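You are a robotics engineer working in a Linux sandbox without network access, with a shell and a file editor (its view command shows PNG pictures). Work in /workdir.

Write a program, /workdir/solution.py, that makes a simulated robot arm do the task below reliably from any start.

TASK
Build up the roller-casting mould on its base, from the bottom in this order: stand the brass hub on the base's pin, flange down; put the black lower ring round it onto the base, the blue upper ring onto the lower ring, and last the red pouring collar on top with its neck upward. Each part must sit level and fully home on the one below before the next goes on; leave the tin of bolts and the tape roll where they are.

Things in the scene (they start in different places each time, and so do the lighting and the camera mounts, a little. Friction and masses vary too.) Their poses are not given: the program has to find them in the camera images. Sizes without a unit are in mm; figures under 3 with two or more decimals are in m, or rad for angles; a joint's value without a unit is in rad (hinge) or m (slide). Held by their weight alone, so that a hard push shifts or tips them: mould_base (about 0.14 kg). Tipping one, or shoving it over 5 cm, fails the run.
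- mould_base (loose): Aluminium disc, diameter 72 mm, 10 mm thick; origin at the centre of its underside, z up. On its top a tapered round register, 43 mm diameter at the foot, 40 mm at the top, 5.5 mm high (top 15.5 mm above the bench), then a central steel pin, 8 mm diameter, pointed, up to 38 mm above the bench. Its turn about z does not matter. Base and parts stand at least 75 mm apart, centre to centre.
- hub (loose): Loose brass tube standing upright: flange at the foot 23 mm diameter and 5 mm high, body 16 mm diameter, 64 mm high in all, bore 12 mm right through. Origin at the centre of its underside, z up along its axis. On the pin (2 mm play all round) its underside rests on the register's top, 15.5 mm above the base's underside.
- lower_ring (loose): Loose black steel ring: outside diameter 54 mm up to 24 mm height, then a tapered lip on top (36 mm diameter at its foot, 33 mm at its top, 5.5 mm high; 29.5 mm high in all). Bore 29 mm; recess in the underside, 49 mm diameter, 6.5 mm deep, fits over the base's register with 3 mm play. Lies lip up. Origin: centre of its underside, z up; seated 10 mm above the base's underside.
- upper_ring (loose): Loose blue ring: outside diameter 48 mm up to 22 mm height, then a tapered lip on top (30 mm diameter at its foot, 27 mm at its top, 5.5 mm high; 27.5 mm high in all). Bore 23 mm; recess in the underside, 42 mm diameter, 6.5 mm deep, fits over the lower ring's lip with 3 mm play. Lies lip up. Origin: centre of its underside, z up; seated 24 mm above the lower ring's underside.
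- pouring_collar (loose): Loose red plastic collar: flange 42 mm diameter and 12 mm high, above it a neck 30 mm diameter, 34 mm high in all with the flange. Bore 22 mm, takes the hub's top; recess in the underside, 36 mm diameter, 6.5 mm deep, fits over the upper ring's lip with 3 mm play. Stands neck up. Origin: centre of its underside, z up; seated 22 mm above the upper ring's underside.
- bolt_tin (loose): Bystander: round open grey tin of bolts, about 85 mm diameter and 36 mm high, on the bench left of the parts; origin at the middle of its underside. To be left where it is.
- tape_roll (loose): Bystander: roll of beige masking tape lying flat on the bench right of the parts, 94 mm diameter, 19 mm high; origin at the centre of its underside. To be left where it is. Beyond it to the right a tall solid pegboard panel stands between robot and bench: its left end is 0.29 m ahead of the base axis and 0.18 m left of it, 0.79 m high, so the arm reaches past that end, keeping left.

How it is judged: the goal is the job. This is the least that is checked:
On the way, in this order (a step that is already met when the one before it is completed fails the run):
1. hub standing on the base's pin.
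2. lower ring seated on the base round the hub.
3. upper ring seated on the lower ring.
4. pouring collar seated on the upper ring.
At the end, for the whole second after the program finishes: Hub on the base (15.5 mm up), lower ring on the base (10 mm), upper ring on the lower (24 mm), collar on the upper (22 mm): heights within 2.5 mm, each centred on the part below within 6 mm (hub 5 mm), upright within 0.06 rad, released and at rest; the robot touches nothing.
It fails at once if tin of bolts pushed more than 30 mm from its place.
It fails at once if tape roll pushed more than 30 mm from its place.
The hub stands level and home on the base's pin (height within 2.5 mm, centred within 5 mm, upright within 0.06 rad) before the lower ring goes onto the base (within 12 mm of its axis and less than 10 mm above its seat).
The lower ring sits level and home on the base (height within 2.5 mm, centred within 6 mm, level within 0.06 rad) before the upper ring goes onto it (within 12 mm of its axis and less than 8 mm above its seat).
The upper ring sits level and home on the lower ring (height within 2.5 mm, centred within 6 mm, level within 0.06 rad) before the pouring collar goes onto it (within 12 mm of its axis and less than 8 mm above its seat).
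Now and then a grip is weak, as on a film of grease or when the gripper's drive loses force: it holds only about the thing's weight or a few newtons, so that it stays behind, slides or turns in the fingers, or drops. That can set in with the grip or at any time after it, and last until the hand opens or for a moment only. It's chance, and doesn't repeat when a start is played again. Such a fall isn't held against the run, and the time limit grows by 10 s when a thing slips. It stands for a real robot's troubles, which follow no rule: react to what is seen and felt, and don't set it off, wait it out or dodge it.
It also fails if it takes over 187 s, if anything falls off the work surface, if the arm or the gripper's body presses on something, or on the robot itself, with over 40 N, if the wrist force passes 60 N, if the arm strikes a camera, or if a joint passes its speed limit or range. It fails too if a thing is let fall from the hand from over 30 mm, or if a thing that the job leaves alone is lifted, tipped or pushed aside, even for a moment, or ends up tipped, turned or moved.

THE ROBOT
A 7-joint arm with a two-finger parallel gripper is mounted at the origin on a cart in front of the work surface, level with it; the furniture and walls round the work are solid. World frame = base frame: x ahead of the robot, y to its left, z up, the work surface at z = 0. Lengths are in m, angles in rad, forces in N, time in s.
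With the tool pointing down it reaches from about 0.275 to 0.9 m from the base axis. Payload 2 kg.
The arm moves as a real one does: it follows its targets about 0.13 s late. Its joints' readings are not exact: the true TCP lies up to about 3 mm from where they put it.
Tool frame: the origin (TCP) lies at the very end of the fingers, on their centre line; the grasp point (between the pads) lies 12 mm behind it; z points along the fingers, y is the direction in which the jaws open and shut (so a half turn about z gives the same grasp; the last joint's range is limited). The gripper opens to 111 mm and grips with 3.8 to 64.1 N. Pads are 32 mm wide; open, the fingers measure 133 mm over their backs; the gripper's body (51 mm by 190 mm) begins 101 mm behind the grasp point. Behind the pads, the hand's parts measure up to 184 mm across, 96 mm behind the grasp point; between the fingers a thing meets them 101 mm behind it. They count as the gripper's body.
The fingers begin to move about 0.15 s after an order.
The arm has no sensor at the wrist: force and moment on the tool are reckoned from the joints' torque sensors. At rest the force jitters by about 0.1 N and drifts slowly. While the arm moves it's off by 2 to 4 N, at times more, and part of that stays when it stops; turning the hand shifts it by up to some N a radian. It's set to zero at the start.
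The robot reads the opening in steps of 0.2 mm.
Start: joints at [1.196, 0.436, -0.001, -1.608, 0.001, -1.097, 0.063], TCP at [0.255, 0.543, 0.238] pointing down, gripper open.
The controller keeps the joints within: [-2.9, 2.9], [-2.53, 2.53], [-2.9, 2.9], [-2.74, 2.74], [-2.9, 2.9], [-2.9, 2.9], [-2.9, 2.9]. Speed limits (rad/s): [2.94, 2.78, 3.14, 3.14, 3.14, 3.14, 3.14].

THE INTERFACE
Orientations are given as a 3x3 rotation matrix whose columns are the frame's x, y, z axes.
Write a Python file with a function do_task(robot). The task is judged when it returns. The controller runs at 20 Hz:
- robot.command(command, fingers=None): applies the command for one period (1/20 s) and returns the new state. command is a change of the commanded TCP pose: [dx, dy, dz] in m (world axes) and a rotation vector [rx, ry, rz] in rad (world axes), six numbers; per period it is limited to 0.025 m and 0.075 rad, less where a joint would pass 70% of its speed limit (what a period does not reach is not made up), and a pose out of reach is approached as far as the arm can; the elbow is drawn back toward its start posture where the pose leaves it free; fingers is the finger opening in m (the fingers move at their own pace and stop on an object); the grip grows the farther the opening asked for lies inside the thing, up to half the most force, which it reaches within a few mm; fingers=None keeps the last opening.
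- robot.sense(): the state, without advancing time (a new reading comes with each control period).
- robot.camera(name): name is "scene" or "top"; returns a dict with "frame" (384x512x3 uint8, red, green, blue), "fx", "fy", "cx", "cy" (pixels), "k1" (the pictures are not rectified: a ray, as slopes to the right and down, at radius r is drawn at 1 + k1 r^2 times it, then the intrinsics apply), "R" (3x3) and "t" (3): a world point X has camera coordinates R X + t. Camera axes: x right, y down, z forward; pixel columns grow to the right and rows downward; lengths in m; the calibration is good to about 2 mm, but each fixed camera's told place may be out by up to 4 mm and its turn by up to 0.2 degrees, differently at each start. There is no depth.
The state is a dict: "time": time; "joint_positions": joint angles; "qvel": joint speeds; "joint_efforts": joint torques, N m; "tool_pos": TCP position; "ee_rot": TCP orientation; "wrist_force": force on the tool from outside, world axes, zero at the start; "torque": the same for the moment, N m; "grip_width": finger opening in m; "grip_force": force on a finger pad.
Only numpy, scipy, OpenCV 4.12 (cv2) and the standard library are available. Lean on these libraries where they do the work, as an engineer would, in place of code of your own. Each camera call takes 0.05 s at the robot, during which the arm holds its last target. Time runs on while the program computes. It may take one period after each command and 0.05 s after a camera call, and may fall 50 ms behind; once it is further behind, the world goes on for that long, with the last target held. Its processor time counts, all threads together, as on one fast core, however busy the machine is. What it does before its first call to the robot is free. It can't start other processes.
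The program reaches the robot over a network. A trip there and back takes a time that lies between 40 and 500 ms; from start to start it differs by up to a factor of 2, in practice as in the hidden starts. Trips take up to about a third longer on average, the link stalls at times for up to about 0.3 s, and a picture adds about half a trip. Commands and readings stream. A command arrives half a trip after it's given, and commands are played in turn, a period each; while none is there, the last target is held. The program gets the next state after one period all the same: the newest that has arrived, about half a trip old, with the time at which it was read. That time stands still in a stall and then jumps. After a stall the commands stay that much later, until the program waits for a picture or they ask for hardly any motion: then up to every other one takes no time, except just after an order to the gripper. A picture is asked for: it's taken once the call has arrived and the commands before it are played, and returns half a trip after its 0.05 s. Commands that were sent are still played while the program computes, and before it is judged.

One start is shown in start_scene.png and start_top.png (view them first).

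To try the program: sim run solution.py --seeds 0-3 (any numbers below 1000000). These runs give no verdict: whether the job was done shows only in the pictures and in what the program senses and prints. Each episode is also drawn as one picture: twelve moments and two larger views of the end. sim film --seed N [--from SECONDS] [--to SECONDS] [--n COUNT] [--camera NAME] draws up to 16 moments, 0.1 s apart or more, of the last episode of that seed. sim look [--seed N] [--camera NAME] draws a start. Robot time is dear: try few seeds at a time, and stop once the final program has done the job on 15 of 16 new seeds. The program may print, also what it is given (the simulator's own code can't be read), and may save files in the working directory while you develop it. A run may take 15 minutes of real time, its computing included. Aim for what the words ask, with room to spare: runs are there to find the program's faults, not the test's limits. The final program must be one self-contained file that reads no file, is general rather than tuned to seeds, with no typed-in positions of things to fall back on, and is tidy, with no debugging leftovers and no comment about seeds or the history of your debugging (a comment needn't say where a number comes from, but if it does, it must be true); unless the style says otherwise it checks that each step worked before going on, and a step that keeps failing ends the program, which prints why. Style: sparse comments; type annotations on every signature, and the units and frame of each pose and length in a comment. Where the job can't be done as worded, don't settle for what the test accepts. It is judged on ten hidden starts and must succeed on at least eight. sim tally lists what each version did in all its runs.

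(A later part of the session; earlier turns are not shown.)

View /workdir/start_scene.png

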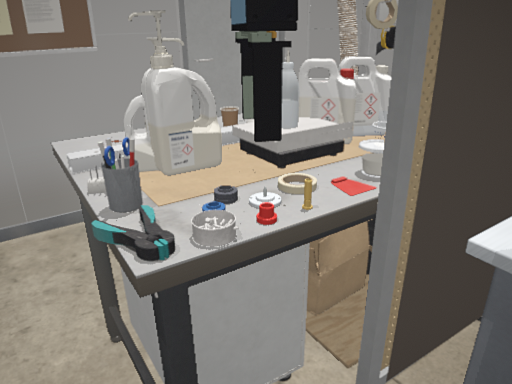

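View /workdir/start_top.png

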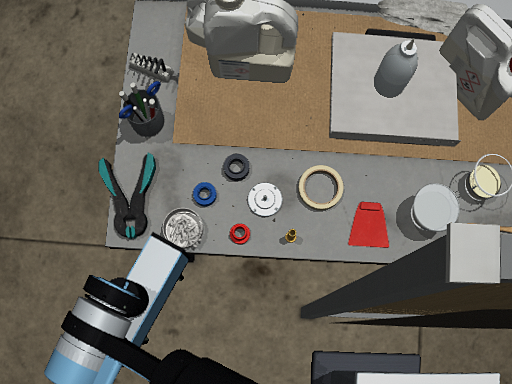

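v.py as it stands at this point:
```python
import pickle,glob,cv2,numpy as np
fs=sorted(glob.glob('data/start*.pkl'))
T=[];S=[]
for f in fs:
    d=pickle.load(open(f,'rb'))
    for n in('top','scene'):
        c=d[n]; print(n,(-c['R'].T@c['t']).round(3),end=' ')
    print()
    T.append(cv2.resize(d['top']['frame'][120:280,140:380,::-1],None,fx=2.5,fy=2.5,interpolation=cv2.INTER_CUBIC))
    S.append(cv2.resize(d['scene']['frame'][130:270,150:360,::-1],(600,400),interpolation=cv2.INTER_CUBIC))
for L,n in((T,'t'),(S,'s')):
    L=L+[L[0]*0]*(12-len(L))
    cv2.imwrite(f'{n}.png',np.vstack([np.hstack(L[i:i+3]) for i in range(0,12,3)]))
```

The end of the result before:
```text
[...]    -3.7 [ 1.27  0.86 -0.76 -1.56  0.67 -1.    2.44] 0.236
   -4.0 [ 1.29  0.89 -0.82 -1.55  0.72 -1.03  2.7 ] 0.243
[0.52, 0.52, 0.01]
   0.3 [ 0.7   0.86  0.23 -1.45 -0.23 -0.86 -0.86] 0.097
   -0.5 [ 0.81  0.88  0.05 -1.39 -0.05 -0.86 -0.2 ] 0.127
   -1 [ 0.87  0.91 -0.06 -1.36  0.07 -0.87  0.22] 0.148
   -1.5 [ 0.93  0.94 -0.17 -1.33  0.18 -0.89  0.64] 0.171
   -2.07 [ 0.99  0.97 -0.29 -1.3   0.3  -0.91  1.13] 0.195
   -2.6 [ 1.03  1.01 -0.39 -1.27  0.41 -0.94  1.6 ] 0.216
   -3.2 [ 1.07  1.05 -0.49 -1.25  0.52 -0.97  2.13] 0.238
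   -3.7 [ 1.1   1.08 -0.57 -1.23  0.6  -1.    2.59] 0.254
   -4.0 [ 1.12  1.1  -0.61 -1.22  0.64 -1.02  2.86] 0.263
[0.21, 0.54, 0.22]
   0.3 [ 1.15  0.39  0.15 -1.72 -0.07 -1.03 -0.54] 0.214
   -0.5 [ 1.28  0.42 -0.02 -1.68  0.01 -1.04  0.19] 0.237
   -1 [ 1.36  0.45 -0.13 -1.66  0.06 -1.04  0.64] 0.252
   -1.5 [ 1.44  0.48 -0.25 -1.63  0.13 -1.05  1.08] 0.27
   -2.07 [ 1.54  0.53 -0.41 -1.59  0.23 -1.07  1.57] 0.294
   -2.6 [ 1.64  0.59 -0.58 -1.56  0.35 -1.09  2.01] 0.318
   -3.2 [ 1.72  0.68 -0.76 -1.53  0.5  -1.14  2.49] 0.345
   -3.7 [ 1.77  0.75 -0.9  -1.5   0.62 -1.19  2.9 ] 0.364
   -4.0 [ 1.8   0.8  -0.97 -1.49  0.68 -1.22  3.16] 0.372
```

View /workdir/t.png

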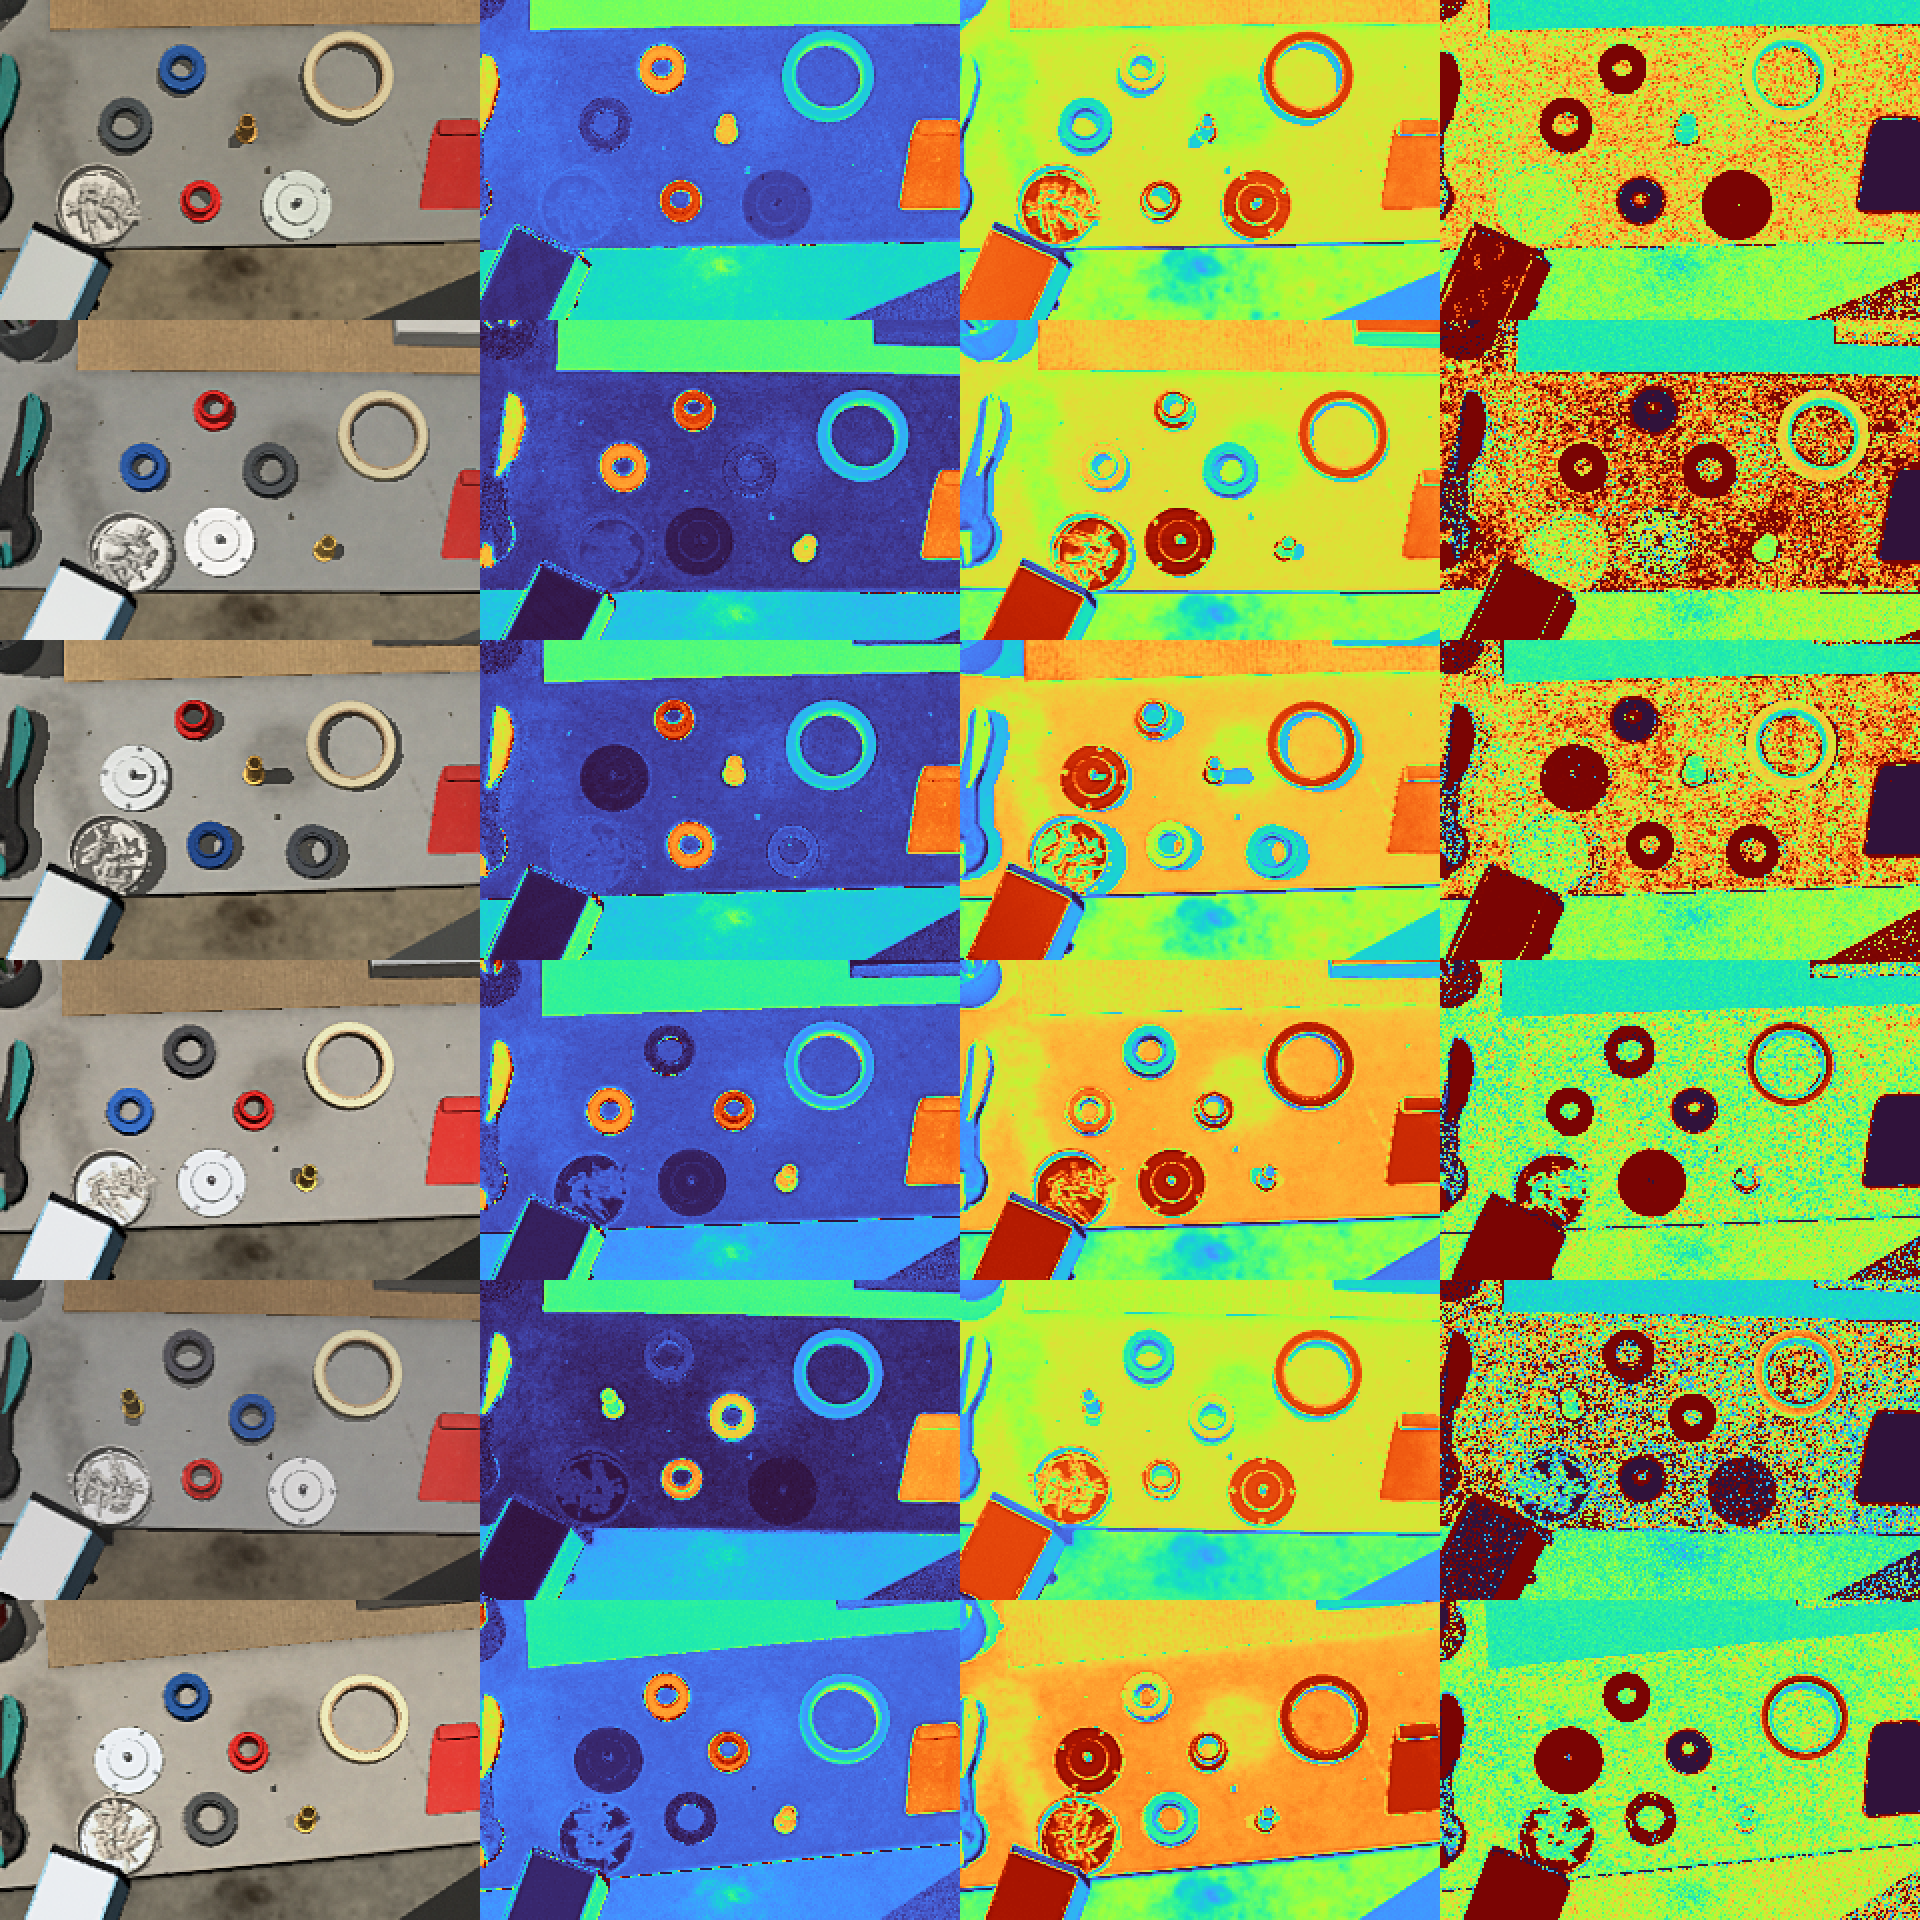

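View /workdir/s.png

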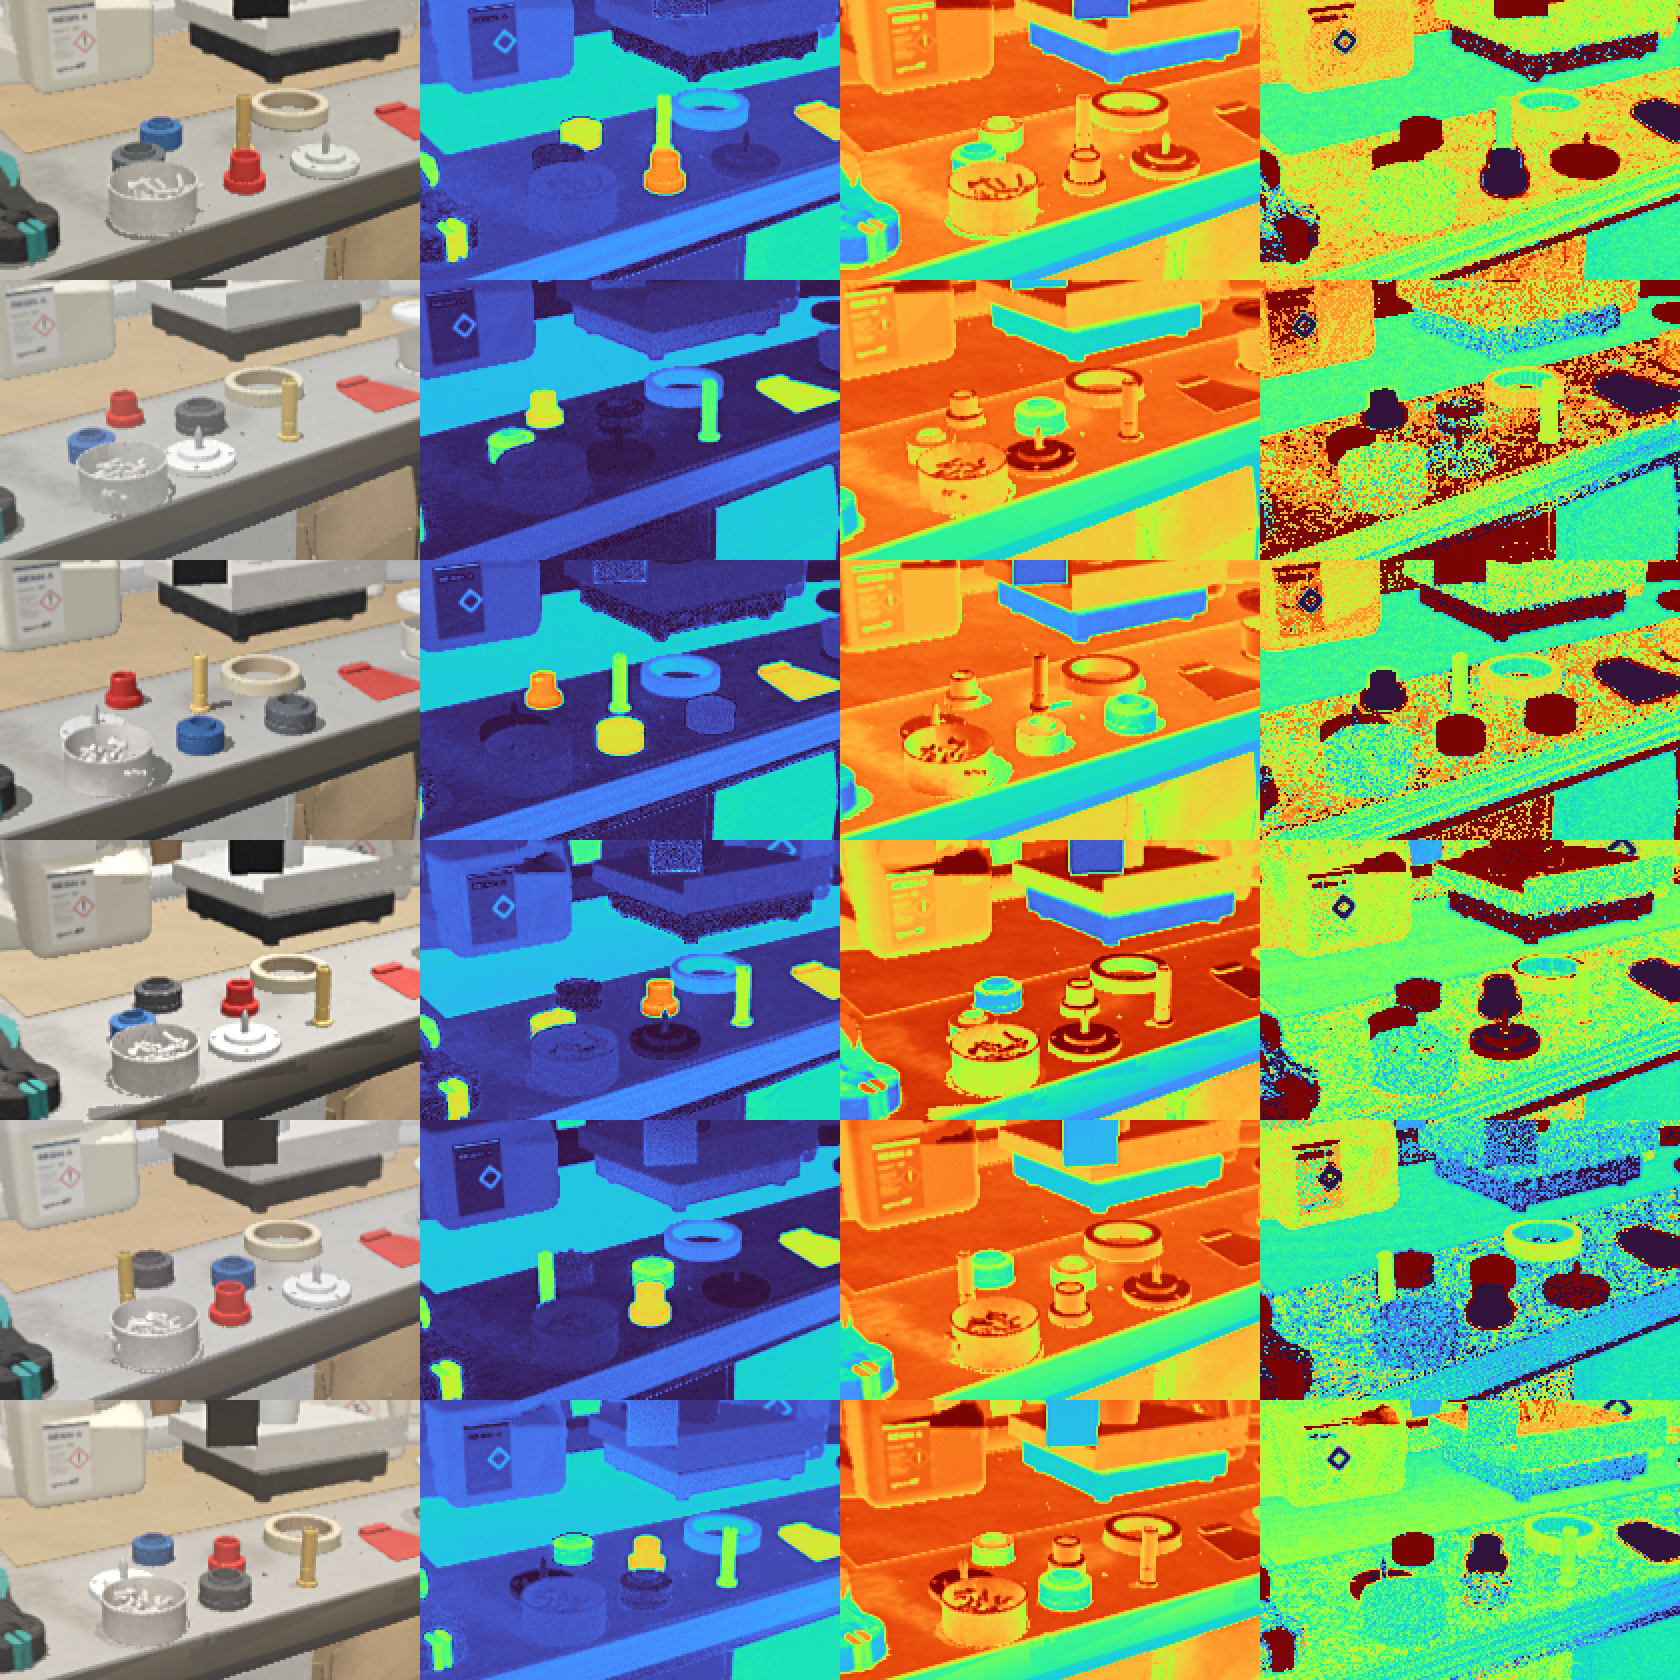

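```bash
cd /workdir; cat > part_vision.py <<'E'
"""Build the roller-casting mould: hub, lower ring, upper ring, pouring collar.

Units are m, rad, N and s. Poses are in the world (robot base) frame, bench at z = 0,
unless a comment says otherwise. A yaw is the heading of the jaws' line about world z.
"""
from __future__ import annotations

from dataclasses import dataclass
from typing import Any, Callable, Sequence

import cv2
import numpy as np
from scipy.optimize import least_squares
from scipy.spatial import cKDTree
from scipy.spatial.transform import Rotation

Array = np.ndarray
Window = tuple[int, int, int, int]  # left, top, width, height in pixels

MM = 1e-3
UP = np.array([0.0, 0.0, 1.0])
WORK_ZONE = np.array([[0.385, 0.21], [0.66, 0.60]])  # least and greatest world x, y searched, m
SUPERSAMPLE = 4
CIRCLE = np.exp(2j * np.pi * np.arange(28) / 28)


class Failure(Exception):
    """The job cannot go on."""


def ramp(value: Array, low: float, high: float) -> Array:
    return np.clip((value - low) / (high - low), 0.0, 1.0)


# Colour cues: pixels (RGB over the bench's RGB) to a 0..1 likeness.
def red(c: Array) -> Array:
    return ramp(1 - c[..., 1:].max(-1) / c[..., 0], 0.30, 0.50)


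def blue(c: Array) -> Array:
    return ramp(1 - c[..., 0] / c[..., 2], 0.25, 0.45) * ramp(c[..., 2] / c[..., 1], 1.05, 1.2)


def brass(c: Array) -> Array:
    return ramp((c[..., 1] - c[..., 2]) / c.max(-1), 0.21, 0.33) * ramp(c[..., 0] / c[..., 1], 0.8, 0.95)


def black(c: Array) -> Array:
    cool = 0.5 + 0.5 * ramp(c[..., 2] / c[..., 0], 1.0, 1.08)
    return ramp(c.max(-1), 0.85, 0.68) * ramp(c.min(-1) / c.max(-1), 0.5, 0.65) * cool


def white(c: Array) -> Array:
    return ramp(c.min(-1), 1.05, 1.2)


def beige(c: Array) -> Array:
    return ramp(c[..., 1], 1.0, 1.15) * ramp(1 - c[..., 2] / c[..., 0], 0.05, 0.12)


def speckled(c: Array) -> Array:
    grey = np.minimum(c.min(-1), 1.6)
    busy = ramp(cv2.morphologyEx(grey, cv2.MORPH_GRADIENT, np.ones((3, 3))), 0.1, 0.3)
    return busy * ramp(c.min(-1) / c.max(-1), 0.75, 0.85)


@dataclass(frozen=True, eq=False)
class Shape:
    """A turned part. Lengths in mm, heights along its own axis from its underside."""
    name: str
    cue: Callable[[Array], Array]
    sections: tuple[tuple[float, float, float, float], ...]  # foot radius, foot z, top radius, top z
    bore: tuple[float, float, float] | None = None  # radius, foot z, top z

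    @property
    def radius(self) -> float:  # m
        return self.sections[0][0] * MM

    @property
    def height(self) -> float:  # m
        return self.sections[-1][3] * MM


# Only the base's bright top face is modelled: its dull rim does not show against the bench.
BASE = Shape("base", white, ((36, 9.5, 36, 10),))
HUB = Shape("hub", brass, ((11.5, 0, 11.5, 5), (8, 5, 8, 64)))
LOWER = Shape("lower ring", black, ((27, 0, 27, 24), (18, 24, 16.5, 29.5)), (14.5, 6.5, 29.5))
UPPER = Shape("upper ring", blue, ((24, 0, 24, 22), (15, 22, 13.5, 27.5)), (11.5, 6.5, 27.5))
COLLAR = Shape("pouring collar", red, ((21, 0, 21, 12), (15, 12, 15, 34)), (11, 6.5, 34))
TIN = Shape("tin of bolts", speckled, ((42.5, 0, 42.5, 36),))
TAPE = Shape("tape roll", beige, ((47, 0, 47, 19),), (38, 0, 19))


@dataclass(frozen=True, eq=False)
class Body:
    """A shape at a pose: centre of its underside (world, m) and unit axis (world)."""
    shape: Shape
    origin: Array
    axis: Array

    @property
    def centre(self) -> Array:
        return self.point(self.shape.height / 2)

    @property
    def tilt(self) -> float:
        return float(np.arccos(np.clip(self.axis[2], -1, 1)))

    def point(self, height: float) -> Array:
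        return self.origin + height * self.axis

    def moved(self, shift: Array, turn: Array | None = None) -> Body:
        """Shift (world, m) and turn about the centre (world rotation vector, rad)."""
        axis = self.axis if turn is None else cv2.Rodrigues(turn)[0] @ self.axis
        return Body(self.shape, self.centre + shift - axis * self.shape.height / 2, axis)

    def across(self) -> Array:
        """Two unit vectors (rows) square to the axis."""
        x, y, z = self.axis
        u = np.array([z, 0.0, -x]) if abs(y) < 0.7 else np.array([y, -x, 0.0])
        u /= np.linalg.norm(u)
        return np.array([u, [y * u[2] - z * u[1], z * u[0] - x * u[2], x * u[1] - y * u[0]]])

    def circles(self, spec: Array) -> Array:
        """World points (m) on the circles given as rows of radius and height (mm)."""
        rim = np.column_stack([CIRCLE.real, CIRCLE.imag]) @ self.across()
        return self.origin + MM * (spec[:, :1, None] * rim + spec[:, 1:, None] * self.axis)

    def hulls(self) -> list[Array]:
        """World point sets (m) whose convex hulls make up the body."""
        sections = self.shape.sections
        return list(self.circles(np.reshape(sections, (-1, 2))).reshape(len(sections), -1, 3))


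def standing(shape: Shape, xy: Array, z: float = 0.0) -> Body:
    return Body(shape, np.array([xy[0], xy[1], z]), UP)


class View:
    """One picture. `shift` (world, m) is added to the camera's told place."""

    def __init__(self, shot: dict[str, Any], shift: Array) -> None:
        self.shot = shot
        self.rotation = np.asarray(shot["R"])
        self.place = shift - self.rotation.T @ shot["t"]
        self.focal = np.array([shot["fx"], shot["fy"]])
        self.principal = np.array([shot["cx"], shot["cy"]])
        frame = shot["frame"].astype(np.float32) + 1
        (x0, y0), (x1, y1) = WORK_ZONE
        corners = self.project(np.array([[x0, y0, 0], [x0, y1, 0], [x1, y1, 0], [x1, y0, 0]]))
        self.zone = cv2.fillConvexPoly(np.zeros(frame.shape[:2], np.uint8), corners.astype(np.int32), 1)
        self.colour = frame / np.median(frame[self.zone > 0], axis=0)

    def project(self, points: Array) -> Array:
        local = (points - self.place) @ self.rotation.T
        slopes = local[..., :2] / local[..., 2:]
        return slopes * (1 + self.shot["k1"] * (slopes**2).sum(-1, keepdims=True)) * self.focal + self.principal

    def lift(self, pixel: Array, z: float) -> Array:
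        """The world point at height z (m) that is seen at a pixel."""
        (fx, fy), (cx, cy) = self.focal, self.principal
        slopes = cv2.undistortPoints(pixel.reshape(1, 1, 2), np.array([[fx, 0, cx], [0, fy, cy], [0, 0, 1]]),
                                     np.array([self.shot["k1"], 0, 0, 0]))
        ray = self.rotation.T @ np.append(slopes, 1)
        return self.place + ray * (z - self.place[2]) / ray[2]

    def window(self, body: Body, margin: int) -> Window:
        pixels = self.project(np.vstack(body.hulls()))
        size = np.array(self.colour.shape[1::-1])
        low = np.clip(pixels.min(0).astype(int) - margin, 0, size - 2)
        high = np.clip(pixels.max(0).astype(int) + margin + 2, low + 2, size)
        return (*low.tolist(), *(high - low).tolist())

    def crop(self, window: Window) -> Array:
        left, top, width, height = window
        return self.colour[top:top + height, left:left + width]

    def draw(self, hulls: Sequence[Array], window: Window, hole: Array | None = None) -> Array:
        """Share of each pixel covered by the hulls, less what is seen through both circles of `hole`."""
        def outline(points: Array) -> Array:
            fine = (self.project(points) - window[:2] + 0.5) * SUPERSAMPLE - 0.5
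            return cv2.convexHull(np.round(fine * 16).astype(np.int32))

        canvas = np.zeros((window[3] * SUPERSAMPLE, window[2] * SUPERSAMPLE), np.uint8)
        for hull in hulls:
            cv2.fillConvexPoly(canvas, outline(hull), 255, shift=4)
        if hole is not None:
            near, far = (cv2.fillConvexPoly(np.zeros_like(canvas), outline(rim), 255, shift=4) for rim in hole)
            canvas &= ~(near & far)
        return cv2.resize(canvas, window[2:], interpolation=cv2.INTER_AREA) / 255.0

    def silhouette(self, body: Body, window: Window) -> Array:
        hole = None
        if body.shape.bore:
            radius, foot, top = body.shape.bore
            hole = body.circles(np.array([[radius, foot], [radius, top]]))
        return self.draw(body.hulls(), window, hole)

    def in_front(self, body: Body, others: Sequence[Body]) -> list[Array]:
        def distance(b: Body) -> float:
            return float(np.linalg.norm(b.point(b.shape.height) - self.place))

        return [hull for other in others if distance(other) < distance(body) for hull in other.hulls()]


def grown(mask: Array, pixels: int) -> Array:
    kernel = cv2.getStructuringElement(cv2.MORPH_ELLIPSE, (2 * pixels + 1,) * 2)
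    return cv2.dilate(mask.astype(np.uint8), kernel) > 0


def search(view: View, guesses: Sequence[Body], others: Sequence[Body]) -> tuple[Body, float]:
    """Slide each guess over the work zone; give the best match with its colour cue, and its score (to 1)."""
    zone = cv2.boundingRect(grown(view.zone, 30).astype(np.uint8))
    likeness = guesses[0].shape.cue(view.crop(zone)).astype(np.float32)
    for other in others:
        likeness *= 1 - view.silhouette(other, zone).astype(np.float32)
    allowed = view.zone[zone[1]:zone[1] + zone[3], zone[0]:zone[0] + zone[2]]
    best, best_score = guesses[0], -np.inf
    for guess in guesses:
        window = view.window(guess, 4)
        inside = view.silhouette(guess, window)
        around = grown(inside > 0.5, 3) * (1 - inside)
        pixel = view.project(guess.centre) - window[:2]
        anchor = np.round(pixel).astype(int)
        scores = cv2.filter2D(likeness, -1, inside / inside.sum() - around / around.sum(), anchor=anchor.tolist())
        _, score, _, peak = cv2.minMaxLoc(scores, allowed)
        if score > best_score:
            centre = view.lift(pixel - anchor + peak + zone[:2], guess.centre[2])
            best, best_score = guess.moved(centre - guess.centre), score
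    return best, best_score


class Patch:
    """The pixels round a body in one view, sorted into the body's own and the rest."""

    def __init__(self, view: View, body: Body, hidden: Sequence[Array], margin: int) -> None:
        self.view = view
        self.window = view.window(body, margin)
        self.colour = view.crop(self.window)
        self.visible = ~grown(view.draw(hidden, self.window) > 0.1, 1)
        self.cue = body.shape.cue(self.colour)
        self.own = self.cue

    def learn(self, body: Body) -> None:
        """Replace the colour cue by likeness to the colours now inside and outside the silhouette."""
        inside = self.view.silhouette(body, self.window) > 0.5
        core = ~grown(~inside, 1) & self.visible & (self.cue > 0.2)
        outside = ~grown(inside, 1) & grown(inside, 5) & self.visible
        if min(core.sum(), outside.sum()) < 12:
            return
        features = self.colour + 2 * (self.colour - self.colour.mean(-1, keepdims=True))
        band = grown(inside, 4)
        to_own, to_rest = (cKDTree(features[mask]).query(features[band], [4])[0][:, 0] + 0.01
                           for mask in (core, outside))
        self.own = np.zeros(inside.shape)
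        self.own[band] = ramp(to_rest / (to_own + to_rest), 0.15, 0.85)

    def misfit(self, body: Body, blur: float) -> Array:
        error = (self.view.silhouette(body, self.window) - self.own) * self.visible
        return cv2.GaussianBlur(error, (0, 0), blur).ravel()

    def support(self, body: Body) -> float:
        """Mean colour cue inside the silhouette; 1 where too little of it is in sight to tell."""
        inside = (self.view.silhouette(body, self.window) > 0.9) & self.visible
        return float(self.cue[inside].mean()) if inside.sum() > 15 else 1.0


def fit(body: Body, patches: Sequence[Patch], shifts: Array, turns: Array) -> tuple[Body, float]:
    """Match the body's silhouette to the patches; give it and its least support.

    Rows of `shifts` (world, m) and `turns` (world, rad) are the ways it may move,
    each as long as the move that is to be expected.
    """
    shifts, turns = np.reshape(shifts, (-1, 3)), np.reshape(turns, (-1, 3))
    steps = np.r_[0.6 * MM / np.linalg.norm(shifts, axis=1), 0.03 / np.linalg.norm(turns, axis=1)]

    def posed(x: Array) -> Body:
        return body.moved(x[:len(shifts)] @ shifts, x[len(shifts):] @ turns)

    def residual(x: Array, blur: float) -> Array:
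        moved = posed(x)
        return np.concatenate([0.5 * x] + [patch.misfit(moved, blur) for patch in patches])

    def jacobian(x: Array, blur: float) -> Array:
        return np.column_stack([(residual(x + d, blur) - residual(x - d, blur)) / (2 * d.sum())
                                for d in np.diag(steps)])

    x = np.zeros(len(steps))
    for stage, blur in enumerate((1.5, 0.7, 0.7)):
        if stage:
            for patch in patches:
                patch.learn(posed(x))
        start = x
        x = start + least_squares(lambda d: residual(start + d, blur), 0 * start, lambda d: jacobian(start + d, blur),
                                  x_scale=10 * steps, ftol=5e-3, max_nfev=4 if stage else 8).x
    return posed(x), min(patch.support(posed(x)) for patch in patches)
E
cat > tv.py <<'E'
import pickle,glob,time,sys
from part_vision import *
def overlay(view,bodies,win,k=5):
    l,t,w,h=win
    im=cv2.resize(view.shot['frame'][t:t+h,l:l+w,::-1],None,fx=k,fy=k,interpolation=cv2.INTER_CUBIC)
    for b in bodies:
        for H in b.hulls():
            p=(view.project(H)-(l,t)+.5)*k-.5
            cv2.polylines(im,[cv2.convexHull((p*16).astype(np.int32))],True,(0,255,0),1,cv2.LINE_AA,4)
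    return im
if __name__=='__main__':
  T=[];S=[]
  for f in sorted(glob.glob('data/start*.pkl')):
    d=pickle.load(open(f,'rb')); t0=time.time()
    top=View(d['top'],np.zeros(3)); sc=View(d['scene'],np.zeros(3)); B=[]; out=''
    for sh in (TAPE,COLLAR,UPPER,HUB,LOWER,TIN,BASE):
        b,s=search(top,[standing(sh,WORK_ZONE.mean(0))],B); b0=b;sup=0
        if sh is not TIN: b,sup=fit(b,[Patch(top,b,[],7)],np.eye(3)[:2]*.01,[])
        B.append(b); out+=f'{sh.name[:5]} {s:.2f}/{sup:.2f} {(b.origin[:2]*1e3).round()} '
    t1=time.time();print(out,round(t1-t0,2)); SB=[]
    for b in B[1:5]:
        b2,sup=fit(b,[Patch(sc,b,sc.in_front(b,[o for o in B if o is not b]),9)],sc.rotation[:2]*.01,[]);SB.append(b2)
        print('     ',b.shape.name[:5],(sc.rotation[:2]@(b2.origin-b.origin)*1e3).round(1),round(sup,2),end='')
    print(round(time.time()-t1,2))
    c=top.project(np.array([.49,.41,0])).astype(int);T.append(overlay(top,B,(c[0]-85,c[1]-55,185,110),4))
    c=sc.project(np.array([.49,.42,0])).astype(int);S.append(overlay(sc,SB+[B[5]],(c[0]-70,c[1]-40,148,88)))
  for L,n in((T,'t'),(S,'s')):
    L=L+[L[0]*0]*(12-len(L))
    cv2.imwrite(f'{n}.png',np.vstack([np.hstack(L[i:i+3]) for i in range(0,12,3)]))
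E
OMP_NUM_THREADS=1 python3 tv.py
```

View /workdir/t.png

```text
tape  0.71/0.89 [553. 266.] pouri 0.85/1.00 [423. 422.] upper 0.89/1.00 [561. 439.] hub 0.80/0.97 [494. 374.] lower 0.79/0.97 [502. 498.] tin o 0.59/0.00 [421. 527.] base 0.80/0.88 [417. 323.]  0.37
      pouri [ 1.7 -0.6] 0.95      upper [2. 1.] 0.97      hub [1.1 4.7] 0.63      lower [3.  0.5] 0.810.11
tape  0.73/0.89 [547. 250.] pouri 0.88/1.00 [571. 428.] upper 0.89/1.00 [509. 500.] hub 0.71/0.97 [424. 313.] lower 0.83/0.99 [506. 370.] tin o 0.42/0.00 [420. 527.] base 0.86/0.94 [432. 422.]  0.34
      pouri [5.2 2.1] 0.9      upper [5.8 2.7] 0.92      hub [5.8 1.6] 0.48      lower [6.  2.9] 0.790.11
tape  0.71/0.85 [537. 268.] pouri 0.85/1.00 [568. 434.] upper 0.87/1.00 [432. 421.] hub 0.85/0.99 [507. 372.] lower 0.67/1.00 [422. 314.] tin o 0.48/0.00 [424. 527.] base 0.78/0.85 [507. 500.]  0.34
      pouri [0.7 5.9] 0.96      upper [1.  5.5] 0.97      hub [0.8 8.6] 0.87      lower [1.5 6. ] 0.910.11
tape  0.71/0.88 [554. 253.] pouri 0.89/1.00 [498. 368.] upper 0.90/1.00 [507. 491.] hub 0.85/0.97 [564. 430.] lower 0.85/0.97 [424. 414.] tin o 0.57/0.00 [412. 529.] base 0.86/0.92 [417. 310.]  0.37
      pouri [-4.1  0.4] 0.99      upper [-4.6  0.7] 0.98      hub [-4.4  0.8] 0.81      lower [-4.1 -0.4] 0.930.11
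tape  0.55/0.68 [544. 265.] pouri 0.89/1.00 [498. 370.] upper 0.89/0.98 [500. 501.] hub 0.71/0.97 [421. 318.] lower 0.84/0.95 [563. 436.] tin o 0.56/0.00 [418. 523.] base 0.82/0.88 [422. 417.]  0.32
      pouri [-3.7 -2.3] 0.87      upper [-1.6 -1.3] 0.97      hub [-4.3 -2. ] 0.82      lower [-4.5 -0.6] 0.920.09
tape  0.66/0.82 [534. 255.] pouri 0.85/0.99 [419. 316.] upper 0.85/0.99 [560. 434.] hub 0.80/0.99 [503. 497.] lower 0.85/0.98 [423. 417.] tin o 0.49/0.00 [501. 374.] base 0.42/0.55 [414. 537.]  0.32
      pouri [-2.8 -3.1] 0.91      upper [-3.8 -1.9] 0.89      hub [-3.1 -5.8] 0.49      lower [-3.1 -2. ] 0.850.11
tape  0.75/0.91 [550. 254.] pouri 0.83/0.95 [432. 418.] upper 0.82/0.91 [498. 366.] hub 0.42/0.57 [507. 493.] lower 0.65/0.84 [562. 435.] tin o 0.51/0.00 [422. 513.] base 0.83/0.89 [422. 313.]  0.29
      pouri [-2.9 -2.3] 0.97      upper [-2.7 -1.1] 0.89      hub [-2.5 -0.8] 0.77      lower [-2.9 -1.4] 0.760.11
tape  0.72/0.87 [525. 255.] pouri 0.83/0.99 [427. 422.] upper 0.89/0.99 [423. 319.] hub 0.79/1.00 [509. 497.] lower 0.82/0.96 [564. 432.] tin o 0.48/0.00 [505. 372.] base 0.41/0.71 [416. 521.]  0.34
      pouri [2.4 3.2] 0.9      upper [2.5 2.9] 0.87      hub [ 1.9 -1.2] 0.44      lower [1.8 3.4] 0.650.11
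tape  0.43/0.52 [522. 243.] pouri 0.90/1.00 [497. 370.] upper 0.89/0.98 [562. 428.] hub 0.69/0.95 [417. 318.] lower 0.85/0.98 [429. 416.] tin o 0.43/0.00 [423. 512.] base 0.82/0.89 [501. 496.]  0.34
      pouri [-3.3 -2.2] 0.95      upper [-3.2 -3.2] 0.81      hub [-3.4 -3.3] 0.56      lower [-3.4 -2.7] 0.890.11
tape  0.71/0.88 [558. 268.] pouri 0.85/1.00 [504. 373.] upper 0.86/1.00 [507. 498.] hub 0.72/0.99 [428. 315.] lower 0.71/0.96 [566. 436.] tin o 0.59/0.00 [424. 535.] base 0.84/0.91 [434. 423.]  0.33
      pouri [4.8 2.9] 0.92      upper [5.3 2.4] 0.98      hub [4.9 2.7] 0.82      lower [4.  3.7] 0.920.11
```

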